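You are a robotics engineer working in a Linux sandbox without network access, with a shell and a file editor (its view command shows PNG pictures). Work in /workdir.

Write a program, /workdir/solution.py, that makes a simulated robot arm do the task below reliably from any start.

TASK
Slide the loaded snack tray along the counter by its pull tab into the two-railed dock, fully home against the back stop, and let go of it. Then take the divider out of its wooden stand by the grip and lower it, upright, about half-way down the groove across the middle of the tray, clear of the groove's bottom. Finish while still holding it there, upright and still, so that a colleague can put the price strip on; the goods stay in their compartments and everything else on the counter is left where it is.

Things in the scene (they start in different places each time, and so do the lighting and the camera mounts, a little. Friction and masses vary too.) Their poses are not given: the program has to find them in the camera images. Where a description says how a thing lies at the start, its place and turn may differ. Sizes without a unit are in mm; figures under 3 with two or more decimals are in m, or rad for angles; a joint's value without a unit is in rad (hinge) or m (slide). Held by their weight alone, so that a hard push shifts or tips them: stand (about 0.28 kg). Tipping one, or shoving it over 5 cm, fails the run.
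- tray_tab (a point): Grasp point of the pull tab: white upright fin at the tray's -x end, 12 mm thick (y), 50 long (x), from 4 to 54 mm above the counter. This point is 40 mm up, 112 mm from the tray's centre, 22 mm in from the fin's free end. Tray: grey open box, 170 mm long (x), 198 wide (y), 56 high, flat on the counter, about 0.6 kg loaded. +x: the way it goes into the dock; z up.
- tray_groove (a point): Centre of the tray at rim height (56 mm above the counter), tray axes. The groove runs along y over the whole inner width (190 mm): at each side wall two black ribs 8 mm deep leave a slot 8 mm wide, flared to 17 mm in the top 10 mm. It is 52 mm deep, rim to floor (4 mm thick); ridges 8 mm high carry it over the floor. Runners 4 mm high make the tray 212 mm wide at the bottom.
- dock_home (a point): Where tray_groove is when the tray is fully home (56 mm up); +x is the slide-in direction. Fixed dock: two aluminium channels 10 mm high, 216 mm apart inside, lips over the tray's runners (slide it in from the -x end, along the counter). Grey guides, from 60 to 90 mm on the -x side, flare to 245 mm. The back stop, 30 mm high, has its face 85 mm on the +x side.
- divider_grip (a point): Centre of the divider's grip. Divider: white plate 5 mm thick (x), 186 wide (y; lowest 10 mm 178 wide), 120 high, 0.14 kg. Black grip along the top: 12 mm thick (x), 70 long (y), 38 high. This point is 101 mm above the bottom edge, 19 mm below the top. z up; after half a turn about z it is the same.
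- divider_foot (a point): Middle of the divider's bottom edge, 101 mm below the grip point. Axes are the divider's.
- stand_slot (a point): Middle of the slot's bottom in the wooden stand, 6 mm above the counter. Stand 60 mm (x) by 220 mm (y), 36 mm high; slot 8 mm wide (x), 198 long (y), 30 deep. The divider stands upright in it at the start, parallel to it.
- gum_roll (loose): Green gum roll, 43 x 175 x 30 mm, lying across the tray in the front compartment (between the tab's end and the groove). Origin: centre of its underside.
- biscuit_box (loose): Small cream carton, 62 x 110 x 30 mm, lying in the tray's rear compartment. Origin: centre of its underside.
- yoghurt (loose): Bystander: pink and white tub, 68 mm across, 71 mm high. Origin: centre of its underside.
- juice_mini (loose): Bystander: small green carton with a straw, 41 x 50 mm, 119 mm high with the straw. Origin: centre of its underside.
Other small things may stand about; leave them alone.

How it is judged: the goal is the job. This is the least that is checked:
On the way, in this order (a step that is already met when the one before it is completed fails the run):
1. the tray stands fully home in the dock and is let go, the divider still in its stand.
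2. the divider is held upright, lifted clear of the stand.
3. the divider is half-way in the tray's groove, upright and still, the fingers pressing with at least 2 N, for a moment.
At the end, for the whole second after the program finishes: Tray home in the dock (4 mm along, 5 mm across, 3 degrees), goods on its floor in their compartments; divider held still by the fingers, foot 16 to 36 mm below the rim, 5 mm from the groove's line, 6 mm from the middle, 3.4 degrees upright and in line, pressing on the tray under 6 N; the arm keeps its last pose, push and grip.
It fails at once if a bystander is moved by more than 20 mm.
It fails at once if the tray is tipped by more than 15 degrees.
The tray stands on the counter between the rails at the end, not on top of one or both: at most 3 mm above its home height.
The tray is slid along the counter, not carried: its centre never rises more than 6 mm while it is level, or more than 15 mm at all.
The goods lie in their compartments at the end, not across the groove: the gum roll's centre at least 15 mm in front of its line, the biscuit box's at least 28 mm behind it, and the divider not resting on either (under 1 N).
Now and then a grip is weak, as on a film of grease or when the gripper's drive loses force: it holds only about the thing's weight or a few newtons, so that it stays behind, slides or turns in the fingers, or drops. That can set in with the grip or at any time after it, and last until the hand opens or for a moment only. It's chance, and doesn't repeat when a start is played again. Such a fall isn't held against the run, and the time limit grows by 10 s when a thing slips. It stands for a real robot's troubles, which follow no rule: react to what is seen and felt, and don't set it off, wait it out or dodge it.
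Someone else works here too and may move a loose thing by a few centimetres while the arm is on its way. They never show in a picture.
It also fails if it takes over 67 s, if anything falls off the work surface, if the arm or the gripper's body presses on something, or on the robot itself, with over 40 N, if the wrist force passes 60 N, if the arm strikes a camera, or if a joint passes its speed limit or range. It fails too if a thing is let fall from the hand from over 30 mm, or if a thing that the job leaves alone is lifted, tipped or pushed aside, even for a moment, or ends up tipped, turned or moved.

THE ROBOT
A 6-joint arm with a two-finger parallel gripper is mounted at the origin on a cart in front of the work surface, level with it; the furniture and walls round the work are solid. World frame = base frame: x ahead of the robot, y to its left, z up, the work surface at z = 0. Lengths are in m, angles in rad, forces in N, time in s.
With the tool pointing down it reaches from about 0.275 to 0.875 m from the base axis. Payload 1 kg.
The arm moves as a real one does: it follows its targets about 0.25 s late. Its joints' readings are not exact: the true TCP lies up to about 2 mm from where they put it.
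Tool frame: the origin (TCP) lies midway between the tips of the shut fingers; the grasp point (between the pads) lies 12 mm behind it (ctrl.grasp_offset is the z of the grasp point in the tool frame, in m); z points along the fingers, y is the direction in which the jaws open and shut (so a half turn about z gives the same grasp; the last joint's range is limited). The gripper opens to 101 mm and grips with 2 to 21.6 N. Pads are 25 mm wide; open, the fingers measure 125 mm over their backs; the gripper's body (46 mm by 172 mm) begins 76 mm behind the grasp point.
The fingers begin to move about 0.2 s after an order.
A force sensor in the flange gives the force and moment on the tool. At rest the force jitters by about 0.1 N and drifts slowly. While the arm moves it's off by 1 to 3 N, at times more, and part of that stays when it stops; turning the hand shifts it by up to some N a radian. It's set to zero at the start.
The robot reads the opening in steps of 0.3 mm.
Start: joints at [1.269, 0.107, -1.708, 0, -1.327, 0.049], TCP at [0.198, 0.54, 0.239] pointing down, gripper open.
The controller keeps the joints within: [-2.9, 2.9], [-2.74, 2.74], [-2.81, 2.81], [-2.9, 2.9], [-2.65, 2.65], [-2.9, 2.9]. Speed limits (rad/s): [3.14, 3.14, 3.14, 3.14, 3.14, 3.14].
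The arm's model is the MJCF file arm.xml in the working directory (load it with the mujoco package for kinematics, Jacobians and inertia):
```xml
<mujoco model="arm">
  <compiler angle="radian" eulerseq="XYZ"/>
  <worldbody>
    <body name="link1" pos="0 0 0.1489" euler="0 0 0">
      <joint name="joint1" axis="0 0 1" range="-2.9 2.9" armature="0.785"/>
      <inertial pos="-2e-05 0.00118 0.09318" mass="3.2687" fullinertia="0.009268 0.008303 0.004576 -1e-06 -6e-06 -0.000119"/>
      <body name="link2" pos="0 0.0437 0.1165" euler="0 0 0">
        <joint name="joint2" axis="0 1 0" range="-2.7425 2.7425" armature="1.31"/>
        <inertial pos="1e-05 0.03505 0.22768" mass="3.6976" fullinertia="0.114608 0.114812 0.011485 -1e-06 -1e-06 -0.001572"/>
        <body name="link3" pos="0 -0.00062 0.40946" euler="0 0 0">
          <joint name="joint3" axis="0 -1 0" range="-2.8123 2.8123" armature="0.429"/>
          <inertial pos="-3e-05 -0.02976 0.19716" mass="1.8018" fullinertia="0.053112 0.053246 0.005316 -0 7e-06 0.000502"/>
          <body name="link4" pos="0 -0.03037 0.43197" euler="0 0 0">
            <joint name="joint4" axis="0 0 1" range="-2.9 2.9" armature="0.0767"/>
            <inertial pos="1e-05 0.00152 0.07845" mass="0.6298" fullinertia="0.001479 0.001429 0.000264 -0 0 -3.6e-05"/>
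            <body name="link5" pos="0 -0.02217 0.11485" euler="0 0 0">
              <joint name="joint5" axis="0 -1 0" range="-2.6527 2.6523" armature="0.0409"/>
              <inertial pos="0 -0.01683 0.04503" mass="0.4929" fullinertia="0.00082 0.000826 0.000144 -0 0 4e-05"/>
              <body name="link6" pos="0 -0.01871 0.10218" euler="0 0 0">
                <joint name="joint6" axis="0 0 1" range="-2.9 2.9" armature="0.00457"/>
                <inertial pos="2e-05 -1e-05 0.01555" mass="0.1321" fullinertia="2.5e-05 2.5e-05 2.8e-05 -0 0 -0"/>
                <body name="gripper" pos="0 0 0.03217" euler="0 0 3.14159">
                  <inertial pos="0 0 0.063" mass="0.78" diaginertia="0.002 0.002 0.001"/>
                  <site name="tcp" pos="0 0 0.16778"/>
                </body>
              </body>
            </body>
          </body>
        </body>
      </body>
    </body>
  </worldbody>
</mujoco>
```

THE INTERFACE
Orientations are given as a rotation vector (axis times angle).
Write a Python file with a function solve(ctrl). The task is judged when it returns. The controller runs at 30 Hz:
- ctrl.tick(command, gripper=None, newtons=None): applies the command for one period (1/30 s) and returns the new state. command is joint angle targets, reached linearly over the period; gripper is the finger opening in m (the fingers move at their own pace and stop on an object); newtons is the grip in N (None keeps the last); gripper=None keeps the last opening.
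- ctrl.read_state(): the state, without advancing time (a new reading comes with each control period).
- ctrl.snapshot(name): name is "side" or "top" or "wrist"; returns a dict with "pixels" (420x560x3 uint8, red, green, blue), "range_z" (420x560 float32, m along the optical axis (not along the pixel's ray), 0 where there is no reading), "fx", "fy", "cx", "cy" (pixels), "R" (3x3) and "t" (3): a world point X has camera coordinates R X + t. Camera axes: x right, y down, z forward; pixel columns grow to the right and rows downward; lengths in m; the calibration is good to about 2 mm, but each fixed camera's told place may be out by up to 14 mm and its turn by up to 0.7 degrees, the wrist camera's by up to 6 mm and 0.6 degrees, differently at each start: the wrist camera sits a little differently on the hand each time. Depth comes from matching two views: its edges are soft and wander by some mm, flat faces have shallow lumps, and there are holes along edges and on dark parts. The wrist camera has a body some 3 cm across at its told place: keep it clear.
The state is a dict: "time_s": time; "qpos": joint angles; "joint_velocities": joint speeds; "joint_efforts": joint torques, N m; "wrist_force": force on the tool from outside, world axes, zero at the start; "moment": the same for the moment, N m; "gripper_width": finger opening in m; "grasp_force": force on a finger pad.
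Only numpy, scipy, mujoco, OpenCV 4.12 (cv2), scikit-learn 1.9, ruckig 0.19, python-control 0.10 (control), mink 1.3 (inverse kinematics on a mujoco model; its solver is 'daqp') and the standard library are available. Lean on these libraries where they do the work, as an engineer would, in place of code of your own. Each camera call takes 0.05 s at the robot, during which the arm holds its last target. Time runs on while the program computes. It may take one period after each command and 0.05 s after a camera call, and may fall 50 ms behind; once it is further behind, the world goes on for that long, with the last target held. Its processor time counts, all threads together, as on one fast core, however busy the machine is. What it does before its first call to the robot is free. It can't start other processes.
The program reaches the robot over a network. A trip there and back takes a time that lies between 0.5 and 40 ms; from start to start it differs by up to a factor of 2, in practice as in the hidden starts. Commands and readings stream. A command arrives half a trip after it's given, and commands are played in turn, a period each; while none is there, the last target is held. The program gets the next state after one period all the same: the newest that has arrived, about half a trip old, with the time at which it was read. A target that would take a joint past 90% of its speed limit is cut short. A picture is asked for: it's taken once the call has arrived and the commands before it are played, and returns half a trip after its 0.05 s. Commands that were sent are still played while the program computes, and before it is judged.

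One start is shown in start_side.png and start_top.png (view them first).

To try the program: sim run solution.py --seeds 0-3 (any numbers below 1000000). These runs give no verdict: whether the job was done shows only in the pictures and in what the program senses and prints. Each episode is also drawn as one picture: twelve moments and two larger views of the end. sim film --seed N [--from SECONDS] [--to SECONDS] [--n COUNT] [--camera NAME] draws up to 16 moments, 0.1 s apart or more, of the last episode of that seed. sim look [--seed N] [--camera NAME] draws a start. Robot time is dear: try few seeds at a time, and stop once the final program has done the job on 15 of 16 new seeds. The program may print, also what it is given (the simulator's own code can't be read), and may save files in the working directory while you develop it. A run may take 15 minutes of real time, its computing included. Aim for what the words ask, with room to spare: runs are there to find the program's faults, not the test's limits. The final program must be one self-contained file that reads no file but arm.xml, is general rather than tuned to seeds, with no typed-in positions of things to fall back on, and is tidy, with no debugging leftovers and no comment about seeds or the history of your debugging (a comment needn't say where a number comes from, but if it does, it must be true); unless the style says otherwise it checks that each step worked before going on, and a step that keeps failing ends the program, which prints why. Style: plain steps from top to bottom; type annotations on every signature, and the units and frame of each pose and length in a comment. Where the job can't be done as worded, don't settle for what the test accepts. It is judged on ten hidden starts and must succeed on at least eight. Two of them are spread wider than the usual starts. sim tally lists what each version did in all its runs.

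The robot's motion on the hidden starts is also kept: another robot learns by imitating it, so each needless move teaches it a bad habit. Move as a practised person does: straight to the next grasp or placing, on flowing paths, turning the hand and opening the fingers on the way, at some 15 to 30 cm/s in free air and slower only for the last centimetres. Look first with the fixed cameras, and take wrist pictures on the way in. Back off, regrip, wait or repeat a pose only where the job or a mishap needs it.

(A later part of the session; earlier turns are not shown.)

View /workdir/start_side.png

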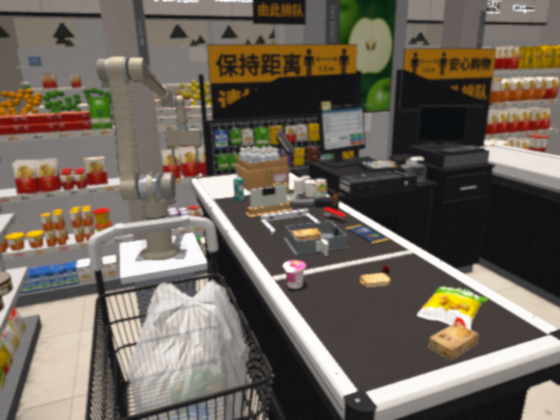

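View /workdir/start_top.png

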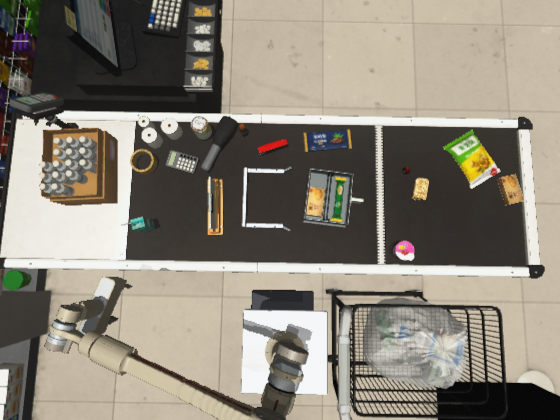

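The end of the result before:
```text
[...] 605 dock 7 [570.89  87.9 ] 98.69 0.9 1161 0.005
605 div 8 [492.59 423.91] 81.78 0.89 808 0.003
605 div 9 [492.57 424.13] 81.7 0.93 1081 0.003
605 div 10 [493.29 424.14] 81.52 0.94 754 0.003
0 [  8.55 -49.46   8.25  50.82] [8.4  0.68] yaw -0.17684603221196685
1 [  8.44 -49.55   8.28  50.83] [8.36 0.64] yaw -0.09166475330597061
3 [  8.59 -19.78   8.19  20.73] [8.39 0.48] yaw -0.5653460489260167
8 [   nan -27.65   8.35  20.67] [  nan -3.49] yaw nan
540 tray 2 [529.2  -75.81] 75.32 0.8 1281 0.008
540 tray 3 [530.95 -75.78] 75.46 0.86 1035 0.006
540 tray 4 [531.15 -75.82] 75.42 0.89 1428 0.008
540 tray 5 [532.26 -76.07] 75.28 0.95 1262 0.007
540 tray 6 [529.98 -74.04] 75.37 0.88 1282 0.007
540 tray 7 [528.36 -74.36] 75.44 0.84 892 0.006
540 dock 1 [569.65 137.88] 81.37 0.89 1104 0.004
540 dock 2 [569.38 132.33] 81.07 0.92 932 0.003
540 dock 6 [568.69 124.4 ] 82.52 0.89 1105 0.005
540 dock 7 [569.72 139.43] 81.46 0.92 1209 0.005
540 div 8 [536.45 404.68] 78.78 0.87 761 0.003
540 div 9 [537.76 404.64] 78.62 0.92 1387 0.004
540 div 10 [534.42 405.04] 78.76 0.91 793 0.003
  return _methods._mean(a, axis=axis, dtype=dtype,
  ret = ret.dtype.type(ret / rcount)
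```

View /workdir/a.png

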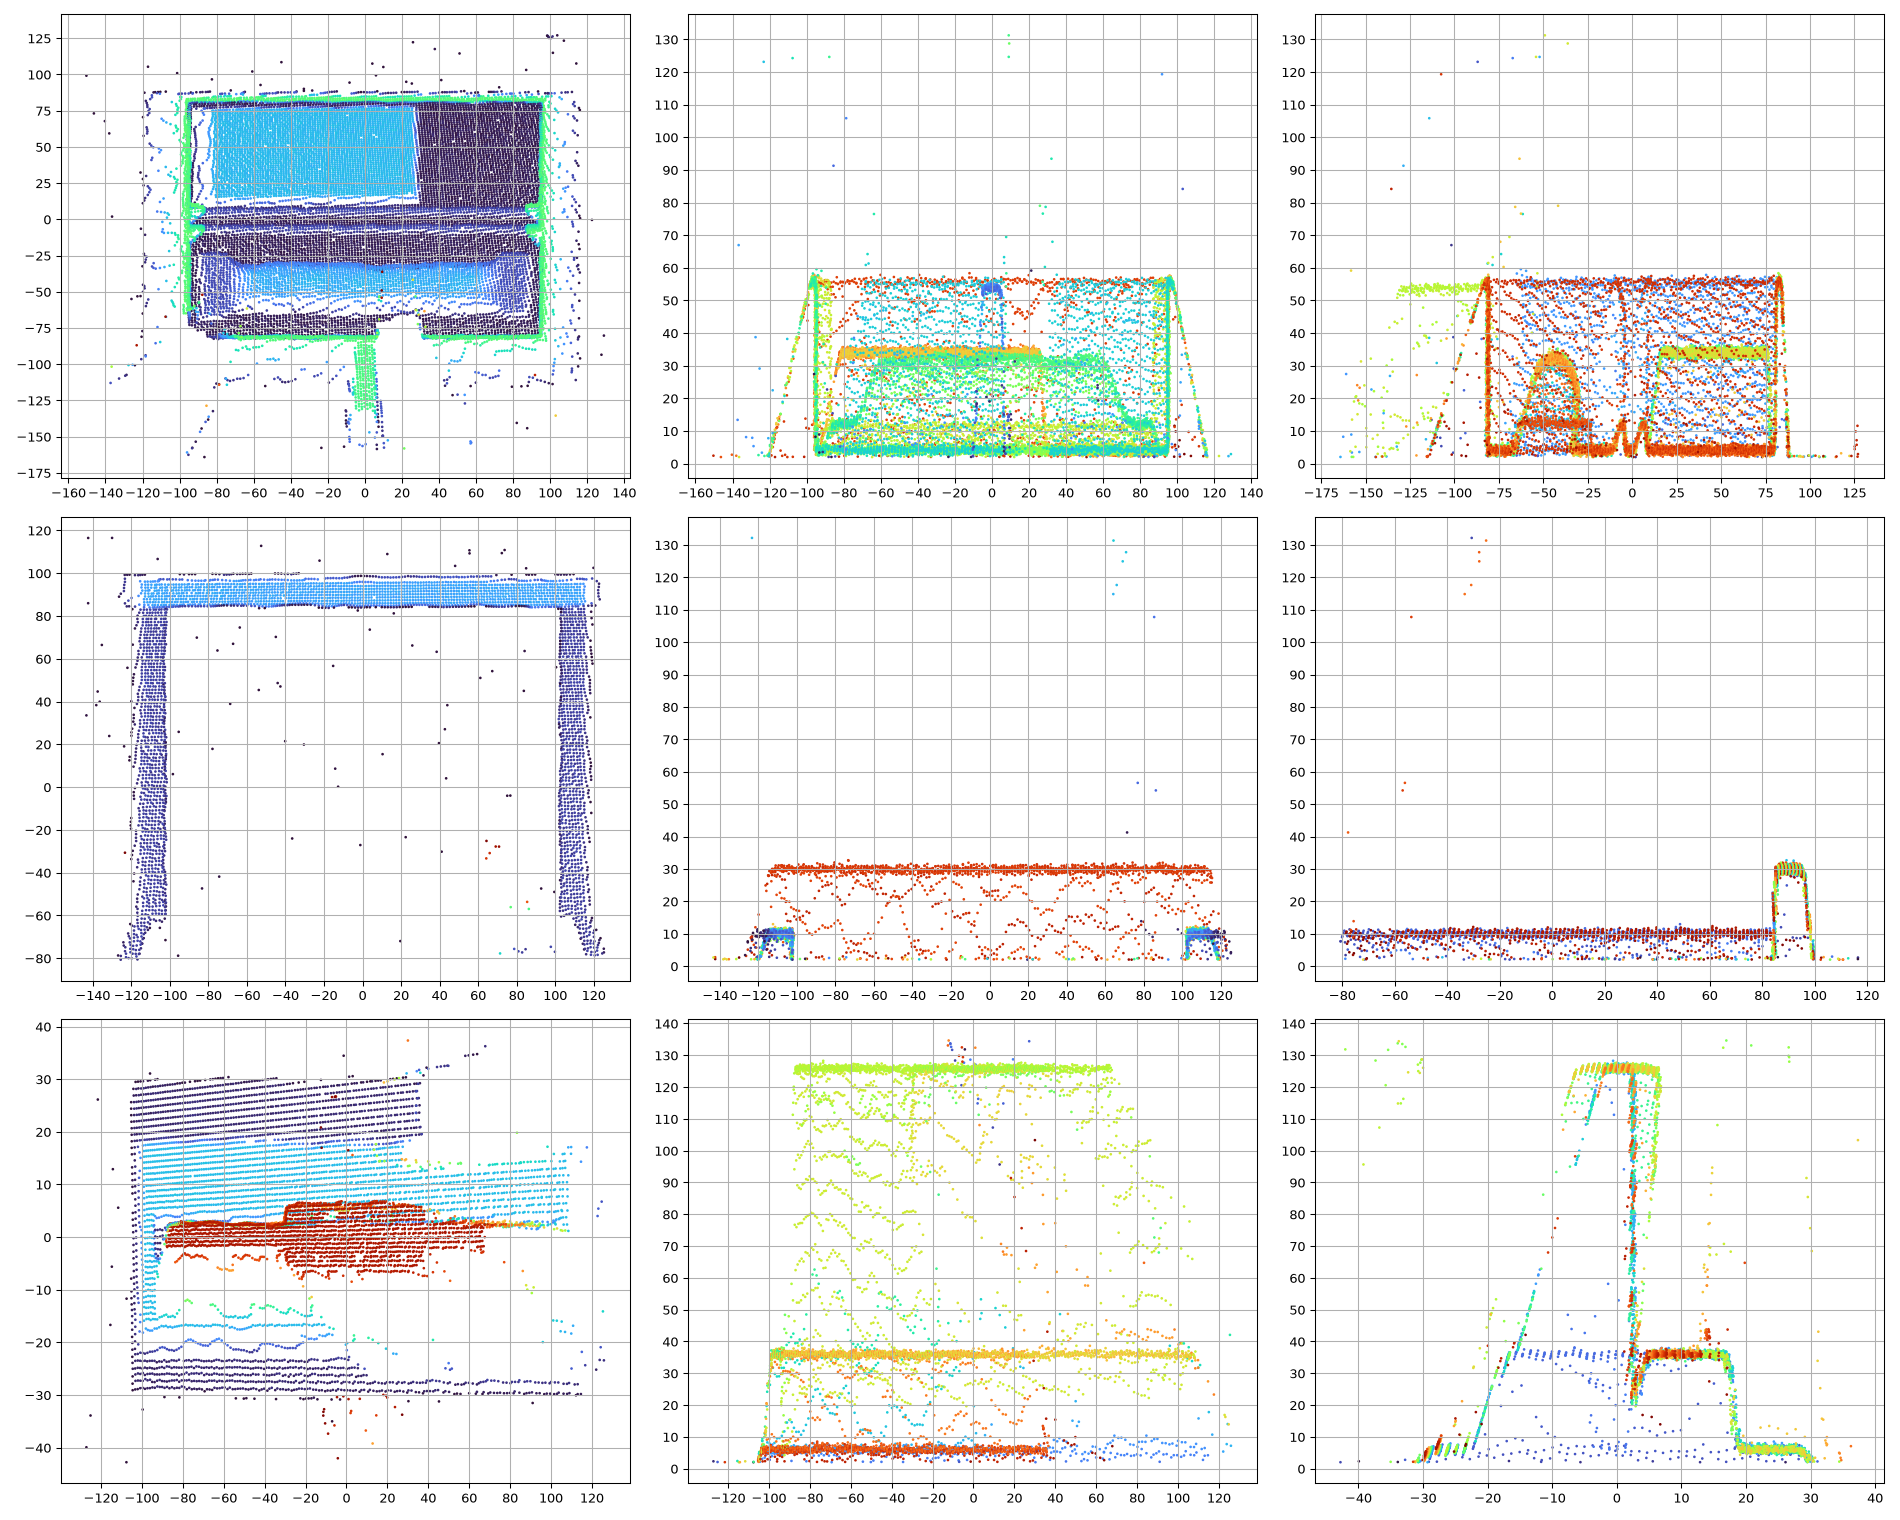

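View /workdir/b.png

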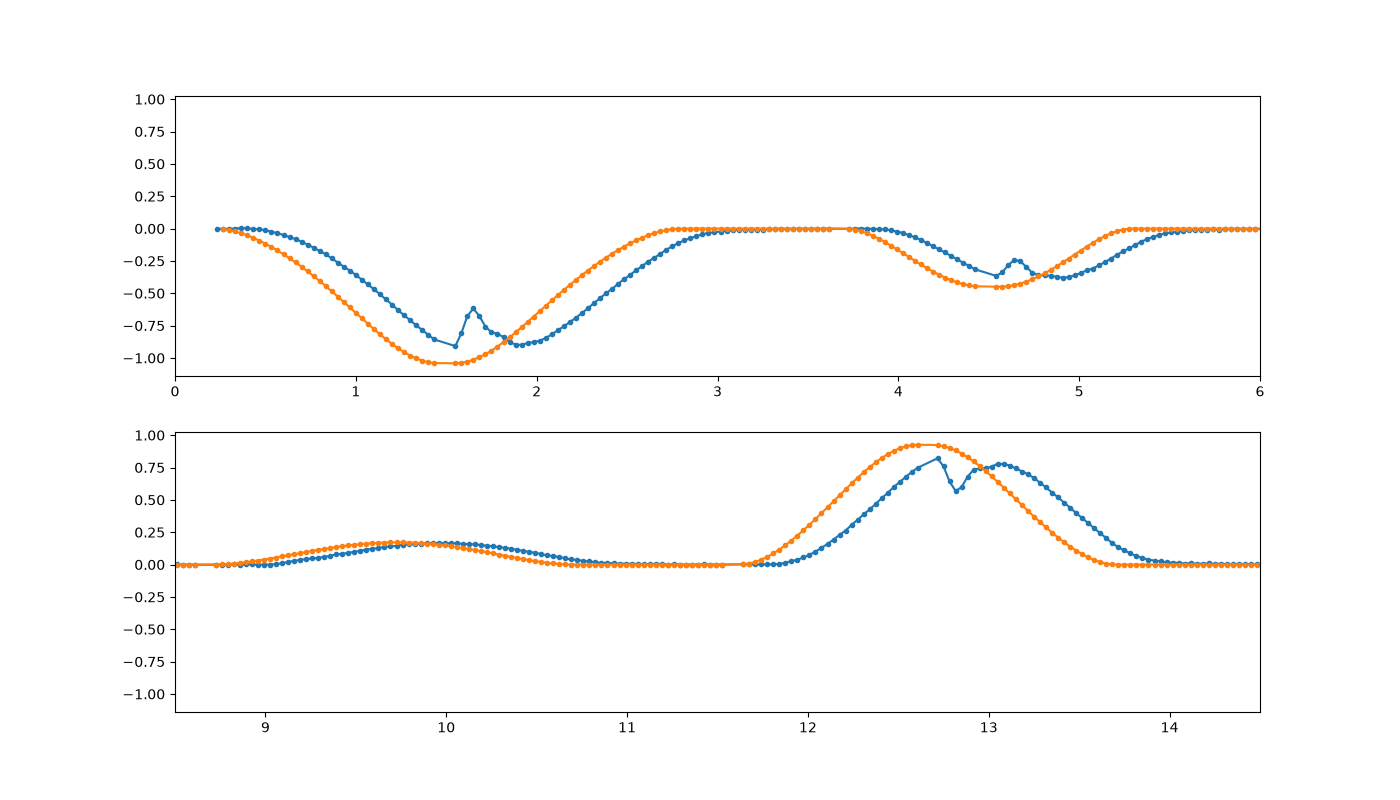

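```bash
cd /workdir; cat > solution.py <<'E'
"""Slide the snack tray into its dock, then hold the divider half-way down the tray's groove.

Units are m, rad, N and s. The world frame is the robot's base frame, with the counter at z = 0.
A "place" is (x, y, yaw) of a thing standing on the counter, in the world frame.
A "pose" is (x, y, z, yaw, pitch) of the TCP in the world frame: the tool points down, yaw is the
heading of the tool's x axis and pitch is a further turn about the tool's y axis.
"""
from dataclasses import dataclass
from typing import Any, Callable

import cv2
import mujoco
import numpy as np
from scipy.spatial.transform import Rotation

cv2.setNumThreads(1)
Array = np.ndarray
Box = tuple[float, float, float, float, float, float]  # x0, x1, y0, y1, z0, z1: m, in a thing's own frame

DT = 1 / 30            # s, control period
PAD_HALF = 0.0125      # m, half a pad's width along the tool's x axis
GRIP_FORCE = 21.6      # N
OPENING = 0.042        # m, finger opening on the way to a grasp
HELD_WIDTH = 0.012     # m, thickness of the tab and of the divider's grip
FREE_SPEED = 0.28      # m/s
TURN_SPEED = 1.3       # rad/s
CELL = 0.005           # m, cell of the search maps

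TAB_BACK = 0.112       # m, from the tray's centre back to the tab's grasp point
TAB_Z = 0.040          # m, world height of the tab's grasp point
RIM_Z = 0.056          # m, world height of the tray's rim
STAND_FLOOR_Z = 0.006  # m, world height of the bottom of the stand's slot
DIVIDER_HEIGHT = 0.120  # m
DIVIDER_HALF = 0.093   # m, half the divider's width
GRIP_ABOVE_FOOT = 0.099  # m, where the pads take the divider's grip
FOOT_Z = RIM_Z - 0.026  # m, world height of the divider's foot when half-way down the groove


@dataclass(frozen=True)
class Shape:
    """What a thing looks like to a depth camera."""
    boxes: tuple[Box, ...]
    band: tuple[float, float]  # m, world heights between which its points are used


TRAY = Shape(((-.085, .085, -.099, -.095, 0, .056), (-.085, .085, .095, .099, 0, .056),
              (-.085, -.081, -.099, .099, 0, .056), (.081, .085, -.099, .099, 0, .056),
              (-.134, -.085, -.006, .006, .004, .054)), (.039, .064))
DOCK = Shape(((.085, .096, -.116, .116, 0, .030), (-.060, .085, .102, .116, 0, .010),
              (-.060, .085, -.116, -.102, 0, .010)), (.005, .036))
DIVIDER = Shape(((-.0025, .0025, -.093, .093, .006, .126), (-.006, .006, -.035, .035, .088, .126)), (.065, .140))


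class Failure(Exception):
    """A step could not be done; the message says why."""


# ---------------------------------------------------------------- geometry

def turn_z(yaw: float) -> Array:
    """Rotation matrix about z."""
    c, s = np.cos(yaw), np.sin(yaw)
    return np.array([[c, -s, 0], [s, c, 0], [0, 0, 1]])


def tool_axes(yaw: float, pitch: float) -> Array:
    """The tool's axes (columns) in the world frame."""
    c, s = np.cos(pitch), np.sin(pitch)
    return turn_z(yaw) @ np.array([[c, 0, s], [0, -1, 0], [s, 0, -c]])


def wrap(angle: float, period: float = 2 * np.pi) -> float:
    """The equivalent angle nearest to zero."""
    return (angle + period / 2) % period - period / 2


def to_local(place: Array, points: Array) -> Array:
    """World points (m) in the frame of a thing at `place`."""
    return (points - [place[0], place[1], 0]) @ turn_z(place[2])


def to_world(place: Array, point: tuple[float, float, float]) -> Array:
    """A point (m) of a thing at `place`, in the world frame."""
    return turn_z(place[2]) @ point + [place[0], place[1], 0]


def relative(origin: Array, place: Array) -> Array:
    """`place` as (x, y, yaw) in the frame of a thing at `origin`."""
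    return np.r_[to_local(origin, np.r_[place[:2], 0])[:2], wrap(place[2] - origin[2])]


# ---------------------------------------------------------------- arm

class Arm:
    """Streams a path made of overlapping straight strokes, so that corners are rounded."""

    def __init__(self, ctrl: Any, model: mujoco.MjModel) -> None:
        self.ctrl, self.model, self.data = ctrl, model, mujoco.MjData(model)
        self.state = ctrl.read_state()
        self.joints = np.array(self.state["qpos"])
        self.base = self.pose()  # pose to which the unfinished strokes add
        self.base[4] = 0.0
        self.target = self.base.copy()  # pose last commanded
        self.strokes: list[tuple[float, float, float, Array]] = []  # start, duration, ramp (s), pose change
        self.clock = 0.0
        self.opening: float | None = None
        self.forces = [np.array(self.state["wrist_force"])]

    def kinematics(self, joints: Array) -> tuple[Array, Array]:
        """TCP position (m) and tool axes in the world frame."""
        self.data.qpos[:] = joints
        mujoco.mj_kinematics(self.model, self.data)
        return self.data.site_xpos[0].copy(), self.data.site_xmat[0].reshape(3, 3).copy()

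    def pose(self) -> Array:
        """The pose as read from the joints."""
        tcp, axes = self.kinematics(self.state["qpos"])
        return np.r_[tcp, np.arctan2(axes[0, 1], -axes[1, 1]), np.arcsin(axes[2, 0])]

    def force(self, periods: int = 3) -> Array:
        """Mean wrist force (N, world axes) over the last periods."""
        return np.mean(self.forces[-periods:], axis=0)

    def goal(self) -> Array:
        """The pose at which the queued strokes end."""
        return self.base + sum(change for *_, change in self.strokes)

    def time_left(self) -> float:
        """Time until the queued strokes have been commanded."""
        return max([start + duration - self.clock for start, duration, *_ in self.strokes], default=0.0)

    def add(self, change: Array, speed: float, ramp: float, delay: float = 0.0) -> None:
        """Lay a stroke over whatever else is moving; it takes `ramp` seconds to gain and to lose speed."""
        cruise = max(np.linalg.norm(change[:3]) / speed, np.abs(change[3:]).max() / TURN_SPEED, ramp)
        self.strokes.append((self.clock + delay, cruise + ramp, ramp, change))

    def move(self, pose: Array, speed: float, ramp: float = 0.4, overlap: float | None = None) -> None:
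        """Queue a stroke to `pose` that sets off while the one before slows down."""
        self.add(pose - self.goal(), speed, ramp, max(self.time_left() - (ramp if overlap is None else overlap), 0.0))

    def halt(self) -> None:
        """Drop the queued strokes and stay where the arm is now."""
        self.strokes = []
        self.base = self.pose()
        self.base[3] = self.target[3] + wrap(self.base[3] - self.target[3])

    def step(self) -> None:
        """Command one period of the path."""
        self.clock += DT
        self.target = self.base.copy()
        for start, duration, ramp, change in self.strokes:
            self.target += change * progress(self.clock - start, duration, ramp)
        for start, duration, _, change in self.strokes:
            if start + duration <= self.clock:
                self.base = self.base + change
        self.strokes = [stroke for stroke in self.strokes if stroke[0] + stroke[1] > self.clock]
        wanted, jacobian = tool_axes(*self.target[3:]), np.zeros((6, 6))
        for _ in range(3):
            tcp, axes = self.kinematics(self.joints)
            mujoco.mj_comPos(self.model, self.data)
            mujoco.mj_jacSite(self.model, self.data, jacobian[:3], jacobian[3:], 0)
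            error = np.r_[self.target[:3] - tcp, Rotation.from_matrix(wanted @ axes.T).as_rotvec()]
            self.joints = self.joints + np.linalg.solve(jacobian.T @ jacobian + 1e-6 * np.eye(6), jacobian.T @ error)
        if np.abs(error).max() > 0.002 or np.any(np.abs(self.joints) > self.model.jnt_range[:, 1] - 0.03):
            raise Failure("the next pose is out of the arm's reach")
        self.state = self.ctrl.tick(self.joints, self.opening, GRIP_FORCE)
        self.forces.append(np.array(self.state["wrist_force"]))

    def run(self, until: Callable[[], bool] = lambda: False, within: float = 0.001) -> bool:
        """Follow the path. True once `until` holds; False once the TCP is `within` m of the path's end."""
        deadline = self.clock + self.time_left() + 1.0
        while not until():
            arrived = not self.strokes and np.linalg.norm(self.pose()[:3] - self.base[:3]) < within
            if arrived or self.clock > deadline:
                return False
            self.step()
        return True

    def wait(self, seconds: float, until: Callable[[], bool] = lambda: False) -> bool:
        """Follow the path for a time. True if `until` came to hold."""
        deadline = self.clock + seconds
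        while self.clock < deadline and not until():
            self.step()
        return until()


def progress(time: float, duration: float, ramp: float) -> float:
    """Share of a stroke done after `time`: its speed rises, holds and falls along half cosines."""
    def travelled(t: float) -> float:
        t = max(t, 0.0)
        return t - ramp / 2 if t > ramp else (t - ramp / np.pi * np.sin(np.pi * t / ramp)) / 2
    return (travelled(time) - travelled(time - duration + ramp)) / (duration - ramp)


# ---------------------------------------------------------------- cameras

@dataclass
class View:
    """One depth picture as world points (m), levelled so that the counter is at z = 0."""
    points: Array
    whiteness: Array  # 0 to 1, for each point
    eye: Array        # m, world position of the camera
    tcp: Array | None = None   # m, world position of the TCP when a wrist picture was taken
    axes: Array | None = None  # and the tool's axes


def camera_points(shot: dict, stride: int) -> tuple[Array, Array]:
    """Points (m, camera frame) of every `stride`-th pixel that has a depth, and their whiteness."""
    depth = shot["range_z"][::stride, ::stride]
    row, column = np.nonzero(depth > 0)
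    z = depth[row, column]
    row, column = row * stride, column * stride
    points = np.c_[(column - shot["cx"]) / shot["fx"] * z, (row - shot["cy"]) / shot["fy"] * z, z]
    return points, shot["pixels"][row, column].min(axis=1) / 255


def counter_plane(points: Array, pivot: Array, plane: Array, gates: tuple[float, ...]) -> Array:
    """Refine the counter's apparent plane: its slopes in x and y, and its world height (m) under `pivot`."""
    design = np.c_[points[:, :2] - pivot[:2], np.ones(len(points))]
    for gate in gates:
        near = np.abs(design @ plane - points[:, 2]) < gate
        plane = np.linalg.lstsq(design[near], points[near, 2], rcond=None)[0]
    return plane


def levelling(plane: Array) -> Array:
    """The rotation that makes a plane with these slopes level."""
    return Rotation.from_rotvec([-plane[1], plane[0], 0]).as_matrix()


def top_view(ctrl: Any) -> View:
    """A picture from the fixed camera overhead."""
    shot = ctrl.snapshot("top")
    points, whiteness = camera_points(shot, 1)
    points, eye = (points - shot["t"]) @ shot["R"], -shot["R"].T @ shot["t"]
    low = points[::7]
    low = low[(np.abs(low[:, 2]) < 0.04) & (low[:, 0] > 0.25) & (np.hypot(low[:, 0], low[:, 1]) < 1.0)]
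    plane = counter_plane(low, eye, np.array([0, 0, np.median(low[:, 2])]), (0.015, 0.008, 0.005, 0.005))
    level_eye = eye - [0, 0, plane[2]]
    return View((points - eye) @ levelling(plane).T + level_eye, whiteness, level_eye)


class WristCamera:
    """The wrist camera, corrected sideways by where it sees the pads and in tilt and height by the counter."""

    def __init__(self, ctrl: Any, arm: Arm) -> None:
        self.ctrl = ctrl
        before = ctrl.read_state()["qpos"]
        shot = ctrl.snapshot("wrist")
        tcp, axes = arm.kinematics((before + ctrl.read_state()["qpos"]) / 2)
        self.turn = axes.T @ shot["R"].T                       # camera axes in the tool frame
        self.told = axes.T @ (-shot["R"].T @ shot["t"] - tcp)  # m, told camera position in the tool frame
        seen = camera_points(shot, 1)[0] @ self.turn.T + self.told
        seen = seen[np.all(np.abs(seen - [0, 0, -0.015]) < [0.03, 0.07, 0.006], axis=1)]
        corners = []  # m, tool frame: where each open pad's face meets the finger's +x side
        for side in (-1, 1):
            finger = seen[seen[:, 1] * side > 0]
            if len(finger) < 100:
                raise Failure("the wrist camera does not see the fingers")
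            edge = np.percentile(finger[:, 0], 90)
            face = np.median(finger[np.abs(finger[:, 0] - edge + 0.012) < 0.008, 1])
            corners.append((np.median(finger[((finger[:, 1] - face) * side > 0.002) & (finger[:, 0] > edge - 0.002), 0]), face))
        self.position = self.told - np.r_[np.mean(corners, axis=0) - [PAD_HALF, 0], 0]  # m, tool frame
        self.plane = np.zeros(3)  # the counter's last apparent plane, slopes along the tool's x and y

    def look(self) -> View:
        """Take a picture; the arm need not be at rest."""
        shot = self.ctrl.snapshot("wrist")
        axes = shot["R"].T @ self.turn.T
        tcp = -shot["R"].T @ shot["t"] - axes @ self.told
        points, whiteness = camera_points(shot, 2)
        arms = points @ shot["R"] + axes @ self.position  # from the TCP, world axes
        low = arms[::5] + tcp
        low = low[np.abs(low[:, 2]) < 0.012]
        plane = np.r_[axes[:2, :2] @ self.plane[:2], self.plane[2]]
        if not self.plane.any():
            plane = counter_plane(low, tcp, np.array([0, 0, np.percentile(low[:, 2], 35)]), (0.004, 0.002, 0.0015, 0.0015))
            self.plane = np.r_[axes[:2, :2].T @ plane[:2], plane[2]]
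        level, tcp = levelling(plane), tcp - [0, 0, plane[2]]
        return View(arms @ level.T + tcp, whiteness, level @ axes @ self.position + tcp, tcp, axes)


def search(view: View, shape: Shape, values: Array, centre: Array, span: tuple[float, float], yaws: Array) -> tuple[Array, float]:
    """Best place and its score (0 to 1) for the shape's outline in a map of the points' `values`.

    Places are tried up to `span` (m, world x and y) from `centre`.
    """
    half = int(np.abs(np.array(shape.boxes)[:, :4]).max() * 1.3 / CELL)
    size = 2 * (np.array(span) / CELL).astype(int) + 2 * half + 1
    cells = np.round((view.points[:, :2] - centre[:2]) / CELL).astype(int) + size // 2
    keep = (values > 0) & np.all((cells >= 0) & (cells < size), axis=1)
    grid = np.zeros(size, np.float32)
    np.maximum.at(grid, tuple(cells[keep].T), values[keep].astype(np.float32))
    across, along = np.meshgrid(*[np.arange(-half, half + 1) * CELL] * 2)
    best = (np.array(centre), -1.0)
    for yaw in yaws:
        x, y = np.cos(yaw) * along + np.sin(yaw) * across, np.cos(yaw) * across - np.sin(yaw) * along
        inside = np.max([np.minimum(np.minimum(x - x0, x1 - x), np.minimum(y - y0, y1 - y))
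                         for x0, x1, y0, y1, _, _ in shape.boxes], axis=0)
        outline = np.clip(inside / CELL + 0.9, 0, 1).astype(np.float32)
        _, score, _, cell = cv2.minMaxLoc(cv2.matchTemplate(grid, outline, cv2.TM_CCOEFF_NORMED))
        if score > best[1]:
            best = (np.r_[centre[:2] + (np.array(cell[::-1]) + half - size // 2) * CELL, yaw], score)
    return best


def in_band(view: View, shape: Shape) -> Array:
    """Which points lie at the shape's heights and are not on the fingers."""
    keep = (view.points[:, 2] > shape.band[0]) & (view.points[:, 2] < shape.band[1])
    if view.tcp is not None:
        tool = (view.points - view.tcp) @ view.axes
        keep &= ~((np.abs(tool[:, 0]) < 0.018) & (np.abs(tool[:, 1]) > 0.008) & (np.abs(tool[:, 1]) < 0.07) & (tool[:, 2] < 0.008))
    return keep


def fit(view: View, shape: Shape, place: Array) -> tuple[Array, Array]:
    """Refine a place by drawing the faces that the camera can see onto the points.

    Also returns the points that lie on the shape (m, in its own frame).
    """
    boxes = np.array(shape.boxes)
    lows, highs = boxes[:, 0::2], boxes[:, 1::2]
    points = view.points[in_band(view, shape)]
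    local = to_local(place, points)
    points = points[np.all((local > lows.min(axis=0) - 0.015) & (local < highs.max(axis=0) + 0.015), axis=1)]
    points = points[::len(points) // 1200 + 1]
    eye, faces = to_local(place, view.eye), []
    for low, high in zip(lows, highs):
        for axis in np.nonzero((eye < low) | (eye > high))[0]:
            face = np.array([low, high])
            face[:, axis] = np.clip(eye[axis], low[axis], high[axis])
            faces.append(face)
    face_lows, face_highs = np.swapaxes(faces, 0, 1)
    for gate in (0.015, 0.012, 0.008, 0.005, 0.004, 0.003, 0.003, 0.003, 0.003):
        local = to_local(place, points)
        gaps = local[:, None] - np.clip(local[:, None], face_lows, face_highs)
        gap = gaps[np.arange(len(local)), (gaps ** 2).sum(axis=2).argmin(axis=1)]
        distance = np.linalg.norm(gap, axis=1) + 1e-9
        normal, weight = gap / distance[:, None], np.clip(1 - (distance / gate) ** 2, 0, 1)
        slopes = np.c_[normal[:, :2], local[:, 0] * normal[:, 1] - local[:, 1] * normal[:, 0]] * weight[:, None]
        step = np.linalg.solve(slopes.T @ slopes + np.diag([1, 1, 0.01]), slopes.T @ (distance * weight))
        place = place + turn_z(place[2]) @ step
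    return place, local[distance < 0.002]


def survey(ctrl: Any) -> tuple[Array, Array, Array]:
    """Rough places of the tray, the dock and the divider, from the top camera, anywhere within reach."""
    view = top_view(ctrl)
    places = []
    for name, shape, values, turn in (("tray", TRAY, in_band(view, TRAY) * 1.0, 360),
                                      ("dock", DOCK, view.whiteness * (np.abs(view.points[:, 2] - 0.02) < 0.018), 360),
                                      ("divider", DIVIDER, in_band(view, DIVIDER) * 1.0, 180)):
        place, score = search(view, shape, values, np.array([0.55, 0.0]), (0.3, 0.72), np.radians(np.arange(0, turn, 4)))
        print(name, place.round(3), round(score, 2))
        if score < 0.4:
            raise Failure(f"the top camera does not show the {name}")
        places.append(place)
    return places[0], places[1], places[2]


def locate(view: View, shape: Shape, guess: Array) -> Array | None:
    """Place of a thing in a wrist picture, some centimetres from `guess` at most; None if it is not there."""
    place, score = search(view, shape, in_band(view, shape) * 1.0, guess, (0.07, 0.07), guess[2] + np.radians(np.arange(-20, 21, 4)))
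    if score < 0.3:
        print('no', score)
        return None
    place, points = fit(view, shape, place)
    if len(points) < 150:
        return None
    if shape is DIVIDER:
        side = np.sign(to_local(place, view.eye)[1])
        end = np.percentile(side * points[points[:, 2] > points[:, 2].max() - 0.006, 1], 99.5)
        place = np.r_[to_world(place, (0, side * (end - DIVIDER_HALF), 0))[:2], place[2]]
    print('  loc', (place[:2] * 1e3).round(1), np.degrees(place[2]).round(2), round(score, 2), len(points), view.tcp.round(3))
    return place


# ---------------------------------------------------------------- the job

def tab_pose(arm: Arm, tray: Array) -> Array:
    """The pose that holds the tab of a tray at this place."""
    yaw = arm.target[3] + wrap(tray[2] - arm.target[3], np.pi)
    return np.r_[to_world(tray, (-TAB_BACK, 0, TAB_Z + arm.ctrl.grasp_offset)), yaw, 0]


def grip_pose(arm: Arm, place: Array, foot_z: float) -> Array:
    """The pose that holds the grip of a divider at this place, with its foot at this world height."""
    heading = np.arctan2(place[1], place[0]) / 2
    yaw = heading + wrap(place[2] + np.pi / 2 - heading, np.pi)
    return np.r_[place[:2], foot_z + GRIP_ABOVE_FOOT + arm.ctrl.grasp_offset, yaw, 0]


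def raised(pose: Array, height: float) -> Array:
    """The same pose, `height` m higher."""
    return pose + [0, 0, height, 0, 0]


def solve(ctrl: Any) -> None:
    arm = Arm(ctrl, mujoco.MjModel.from_xml_path("arm.xml"))
    arm.step()
    tray, dock, divider = survey(ctrl)
    camera = WristCamera(ctrl, arm)
    print('cam', camera.position, camera.told)
    arm.opening = OPENING
    near = lambda p, d: (lambda: np.linalg.norm(arm.pose()[:2] - p[:2]) < d)
    arm.move(np.r_[to_world(dock, (0.0, 0, 0.22)), tab_pose(arm, tray)[3:]], FREE_SPEED, 0.7)
    arm.move(raised(tab_pose(arm, tray), 0.06), FREE_SPEED, 0.7)
    arm.run(lambda: to_local(dock, arm.pose()[:3])[0] < 0.04)
    dock = locate(camera.look(), DOCK, dock)
    for d in (0.12, 0.04):
        arm.run(near(arm.goal(), d))
        tray = locate(camera.look(), TRAY, tray)
        arm.add(raised(tab_pose(arm, tray), 0.06) - arm.goal(), 0.15, 0.2)
    arm.move(tab_pose(arm, tray), 0.12, 0.3)
    arm.run(within=0.004)
    locate(camera.look(), TRAY, tray)
    arm.opening = 0.0
    arm.wait(1.0, lambda: arm.state["grasp_force"] > 15)
    print('grasp', arm.state, relative(dock, tray))
    locate(camera.look(), TRAY, tray)
    zero = arm.force()
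    entry = np.r_[to_world(dock, (max(-0.155, relative(dock, tray)[0] + 0.02), 0, 0))[:2], dock[2]]
    arm.move(tab_pose(arm, entry), 0.08, 0.35)
    arm.move(tab_pose(arm, np.r_[to_world(dock, (-0.008, 0, 0))[:2], dock[2]]), 0.12, 0.35)
    arm.move(tab_pose(arm, np.r_[to_world(dock, (0.005, 0, 0))[:2], dock[2]]), 0.015, 0.2)
    ahead = turn_z(dock[2])[:, 0]
    hit = arm.run(lambda: np.linalg.norm(arm.force(2) - zero) > 14)
    print('hit', hit, arm.state['time_s'], (arm.force(2) - zero) @ turn_z(dock[2]), to_local(dock, arm.pose()[:3]), to_local(dock, arm.target[:3]))
    arm.halt()
    arm.opening = OPENING
    arm.wait(1.0, lambda: arm.state["gripper_width"] > 0.02)
    arm.move(raised(arm.goal(), 0.06), 0.2, 0.3)
    hover = raised(grip_pose(arm, divider, STAND_FLOOR_Z), 0.065)
    mid = (arm.goal() + hover) / 2
    mid[2] = 0.2
    arm.move(mid, FREE_SPEED, 0.5, 0.3)
    arm.move(hover, FREE_SPEED, 0.5)
    arm.run(lambda: to_local(dock, arm.pose()[:3])[0] > 0.0)
    tray = locate(camera.look(), TRAY, dock)
    print('home', relative(dock, tray))
    for d in (0.08, 0.025):
        arm.run(near(arm.goal(), d))
        divider = locate(camera.look(), DIVIDER, divider)
        arm.add(raised(grip_pose(arm, divider, STAND_FLOOR_Z), 0.065) - arm.goal(), 0.15, 0.2)
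    arm.move(grip_pose(arm, divider, STAND_FLOOR_Z), 0.12, 0.3)
    arm.run(within=0.004)
    arm.opening = 0.0
    arm.wait(1.0, lambda: arm.state["grasp_force"] > 15)
    print('grasp', arm.state)
    camera.look()
    arm.move(raised(arm.goal(), 0.08), 0.15, 0.3)
    arm.move(grip_pose(arm, tray, RIM_Z + 0.025), 0.25, 0.5, 0.3)
    while arm.strokes:
        arm.wait(0.4)
        view = camera.look()
    locate(view, TRAY, tray)
    arm.move(grip_pose(arm, tray, FOOT_Z), 0.05, 0.3)
    zero = arm.force()
    arm.wait(0.5)
    locate(camera.look(), TRAY, tray)
    print(arm.run(lambda: np.linalg.norm(arm.force(2) - zero) > 10))
    arm.halt()
    arm.wait(0.5)
    locate(camera.look(), TRAY, tray)
    print(arm.force() - zero)
E
cat > mk.sh <<'E'
#!/bin/bash
# recorded copy of solution.py
cp solution.py dev.py; cat >> dev.py <<'F'

import pickle as _pk, hashlib as _h, traceback as _tb
_solve = solve
class _Rec:
    def __init__(s, c): s.c=c; s.log=[]; s.pics=[]; s.grasp_offset=c.grasp_offset
    def read_state(s): return s.c.read_state()
    def tick(s, q, gripper=None, newtons=None):
        st=s.c.tick(q,gripper,newtons); s.log.append((np.array(q),gripper,st)); return st
    def snapshot(s, n):
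        a=s.c.read_state(); p=s.c.snapshot(n); s.pics.append((n,p,a,s.c.read_state())); return p
def solve(ctrl):
    r=_Rec(ctrl)
    try: _solve(r)
    except Exception: print(_tb.format_exc())
    f='data/r_%s.pkl'%_h.md5(r.pics[0][1]['R'].tobytes()).hexdigest()[:4]
    _pk.dump((r.log,r.pics),open(f,'wb')); print(f)
F
E
chmod +x mk.sh; ./mk.sh; sim run dev.py --seeds 0-2
```

```text
seed 0: ran (19.99 s, 0.33 s of it while the program computed)
  peaks (forces smoothed over 0.04 s; joint_speed as a share of its limit): {'wrist_N': 17.46, 'joint_speed': 0.38}
  printed:
    tray [ 0.55  -0.2    1.466] 0.59
    dock [0.605 0.005 1.396] 0.79
    divider [0.505 0.32  1.536] 0.82
    cam [ 0.0726526  -0.02382423 -0.14742938] [ 0.06986577 -0.0220848  -0.14742938]
      loc [590.7   8.3] 80.49 0.74 906 [0.57  0.044 0.218]
      loc [ 540.8 -197.3] 83.56 0.67 897 [ 0.562 -0.205  0.133]
      loc [ 541.  -197.4] 83.64 0.62 1047 [ 0.542 -0.28   0.1  ]
      loc [ 540.9 -197.4] 83.72 0.51 1041 [ 0.529 -0.309  0.03 ]
    grasp {'time_s': 6.5083, 'qpos': array([-4.82581781e-01,  4.05686225e-01, -1.76953222e+00,  2.45952086e-04,
           -9.65642887e-01, -1.94021514e+00]), 'joint_velocities': array([-0.00077736,  0.00221979,  0.00246766,  0.00803232, -0.00360825,
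           -0.36400889]), 'joint_efforts': array([ -0.70564575, -19.91282926,  10.83355974,  -0.38382392,
             0.053325  ,  -0.08565636]), 'wrist_force': array([-3.40764886,  0.03044799, -0.14563381]), 'moment': array([-0.01060582,  0.08496357, -0.07968267]), 'grasp_force': 21.586356461048126, 'gripper_width': 0.012062} [-0.21109723  0.01505873  0.05489501]
      loc [ 540.9 -197.4] 83.62 0.52 1048 [ 0.529 -0.309  0.028]
    hit True 7.9917 [-14.85244904  -4.21083476   0.24682497] [-0.24823234 -0.00820239  0.03342147] [-2.04951549e-01 -4.80468328e-17  2.85000000e-02]
      loc [593.4  51.7] 81.33 0.31 526 [0.534 0.026 0.189]
    home [0.04325594 0.00456637 0.01464683]
      loc [486.2 323.4] 87.25 0.77 767 [0.512 0.253 0.169]
      loc [485.7 323.2] 87.19 0.8 968 [0.502 0.311 0.16 ]
    grasp {'time_s': 13.1333, 'qpos': array([ 6.35538505e-01,  2.58251940e-01, -1.81901952e+00, -4.38339159e-04,
           -1.06420152e+00,  6.84944913e-01]), 'joint_velocities': array([-0.00578156, -0.00369876, -0.00396815,  0.03217599,  0.01466688,
           -0.10182621]), 'joint_efforts': array([ 6.94361224e-01, -1.73603921e+01,  1.15196043e+01, -3.29907805e-01,
            1.23371101e-01, -4.13413995e-03]), 'wrist_force': array([ 7.91055931, -9.13882858,  0.26710657]), 'moment': array([-0.35565095, -0.2602794 , -0.114593  ]), 'grasp_force': 21.590735614299774, 'gripper_width': 0.012062}
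    no 0.29011502861976624
    no 0.2806980609893799
    False
    no 0.2869894802570343
    [ 0.39289933 -0.96589983  0.98877243]
    data/r_8ef1.pkl
seed 1: ran (21.1 s, 0.27 s of it while the program computed)
  peaks (forces smoothed over 0.04 s; joint_speed as a share of its limit): {'wrist_N': 3.03, 'joint_speed': 0.5}
  printed:
    tray [ 0.605 -0.13   1.676] 0.59
    dock [0.57  0.095 1.745] 0.81
    divider [0.49  0.43  1.396] 0.72
    cam [ 0.0717858  -0.01792562 -0.14723091] [ 0.06985954 -0.02209147 -0.14723091]
      loc [571.6  88.7] 98.69 0.76 918 [0.544 0.119 0.217]
      loc [ 609.5 -134.1] 97.39 0.7 905 [ 0.602 -0.133  0.129]
      loc [ 609.8 -134.3] 97.4 0.63 981 [ 0.615 -0.212  0.1  ]
      loc [ 610.  -134.2] 97.35 0.5 1102 [ 0.624 -0.245  0.031]
    grasp {'time_s': 6.1917, 'qpos': array([-3.32488870e-01,  5.26184317e-01, -1.60043141e+00,  3.07269448e-04,
           -1.01427139e+00, -2.03018101e+00]), 'joint_velocities': array([-2.46620094e-03, -6.55670652e-05,  2.39614056e-03,  4.64261844e-03,
           -1.76567189e-03,  2.36435630e-01]), 'joint_efforts': array([ -0.68893682, -22.79172664,  11.17755972,  -0.35240465,
             0.06790166,  -0.05918733]), 'wrist_force': array([ 1.69216182,  2.9521409 , -0.49767814]), 'moment': array([ 0.00458226, -0.0404193 , -0.08530782]), 'grasp_force': 21.587928235530853, 'gripper_width': 0.012062} [-0.22614338 -0.00407604 -0.0225071 ]
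      loc [ 609.9 -134.2] 97.34 0.53 1073 [ 0.624 -0.245  0.028]
    hit False 9.7333 [-1.51844911 -0.80790013 -0.83973199] [-1.07953649e-01  7.69873365e-05  2.84424625e-02] [-1.07000000e-01 -5.61784432e-17  2.85000000e-02]
      loc [571.1  82.5] 98.89 0.74 919 [0.563 0.101 0.148]
    home [-0.00600792  0.00140269  0.00344092]
      loc [492.8 424.3] 81.82 0.78 1004 [0.505 0.367 0.171]
      loc [493.4 423.8] 81.72 0.8 746 [0.495 0.406 0.163]
    grasp {'time_s': 14.3583, 'qpos': array([ 7.52903604e-01,  4.04964488e-01, -1.63184478e+00, -2.61418351e-05,
           -1.10422575e+00,  8.96692996e-01]), 'joint_velocities': array([-0.0028439 ,  0.00163989,  0.00074141, -0.00171972, -0.00010263,
            0.03469616]), 'joint_efforts': array([-6.68293833e-01, -2.08762272e+01,  1.18033331e+01, -6.03872425e-01,
            1.15387662e-01,  1.93924023e-03]), 'wrist_force': array([-9.11649676,  1.02448257,  0.74302373]), 'moment': array([ 0.00178018,  0.08108662, -0.03112227]), 'grasp_force': 21.585181653499603, 'gripper_width': 0.012062}
      loc [571.2  83. ] 98.86 0.74 802 [0.57  0.086 0.168]
      loc [571.4  82.9] 98.9 0.74 838 [0.572 0.083 0.162]
    False
      loc [571.5  82.9] 98.91 0.7 1026 [0.571 0.083 0.118]
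    [-0.24822448 -0.20841351  1.02997851]
    data/r_6acb.pkl
seed 2: ran (21.16 s, 0.32 s of it while the program computed)
  peaks (forces smoothed over 0.04 s; joint_speed as a share of its limit): {'wrist_N': 10.95, 'joint_speed': 0.48}
  printed:
    tray [ 0.535 -0.08   1.326] 0.5
    dock [0.575 0.135 1.466] 0.77
    divider [0.55  0.4   1.396] 0.75
    cam [ 0.07412963 -0.02279536 -0.14715278] [ 0.06985125 -0.02208544 -0.14715278]
      loc [569.8 139.4] 81.59 0.75 904 [0.535 0.173 0.221]
      loc [531.4 -74.3] 75.31 0.76 917 [ 0.532 -0.081  0.136]
      loc [532.3 -74.5] 75.38 0.62 984 [ 0.516 -0.152  0.107]
      loc [532.3 -74.5] 75.36 0.51 1045 [ 0.504 -0.183  0.033]
    grasp {'time_s': 6.0583, 'qpos': array([-2.95454367e-01,  2.48108683e-01, -1.97395433e+00, -1.34825076e-04,
           -9.18994408e-01, -1.61210747e+00]), 'joint_velocities': array([ 0.00206622,  0.00133179,  0.00206435, -0.00589362, -0.00407869,
           -0.07740932]), 'joint_efforts': array([-7.28952825e-01, -1.60423486e+01,  1.04351522e+01, -2.80655970e-01,
            8.23703914e-02,  1.47796324e-02]), 'wrist_force': array([-0.28206801, -0.37972122,  0.71822233]), 'moment': array([-0.02724921, -0.01136587,  0.02171502]), 'grasp_force': 21.599434912204742, 'gripper_width': 0.012062} [-0.21712331  0.00584466 -0.10835199]
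      loc [532.2 -74.5] 75.31 0.49 1057 [ 0.504 -0.183  0.031]
    hit False 10.4 [-9.85947068  0.0170119   4.89448127] [-0.11223512 -0.00023549  0.02868924] [-1.07000000e-01  7.35465288e-17  2.85000000e-02]
      loc [568.7 138.9] 81.55 0.7 790 [0.554 0.151 0.165]
    home [-0.00066538  0.00103913 -0.00066649]
      loc [534.6 405.5] 78.76 0.77 1030 [0.552 0.332 0.176]
      loc [534.  405.2] 78.75 0.73 827 [0.548 0.388 0.162]
    grasp {'time_s': 14.875, 'qpos': array([ 6.91208762e-01,  4.48617012e-01, -1.57304531e+00, -1.90095254e-04,
           -1.11957750e+00,  8.87689339e-01]), 'joint_velocities': array([-0.00010047, -0.00183345,  0.00053933,  0.00422998, -0.00064715,
           -0.05474988]), 'joint_efforts': array([ 7.10260615e-01, -2.18945445e+01,  1.18950509e+01, -5.61720594e-01,
            1.29666398e-01,  1.73748358e-02]), 'wrist_force': array([-2.93793132, -1.40921202,  1.18447246]), 'moment': array([-0.04020446,  0.01969131, -0.03373751]), 'grasp_force': 21.599227488040924, 'gripper_width': 0.012062}
      loc [568.5 139.4] 81.55 0.73 807 [0.568 0.148 0.171]
      loc [568.6 139.3] 81.56 0.73 840 [0.569 0.139 0.164]
    False
      loc [568.8 139.3] 81.46 0.69 1030 [0.569 0.139 0.12 ]
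    [-0.14628285 -0.4358562   0.72876948]
    data/r_f618.pkl
seed 0 drawn, picture: /workdir/pics/film_14_0.png
seed 1 drawn, picture: /workdir/pics/film_14_1.png
seed 2 drawn, picture: /workdir/pics/film_14_2.png
3 run
```

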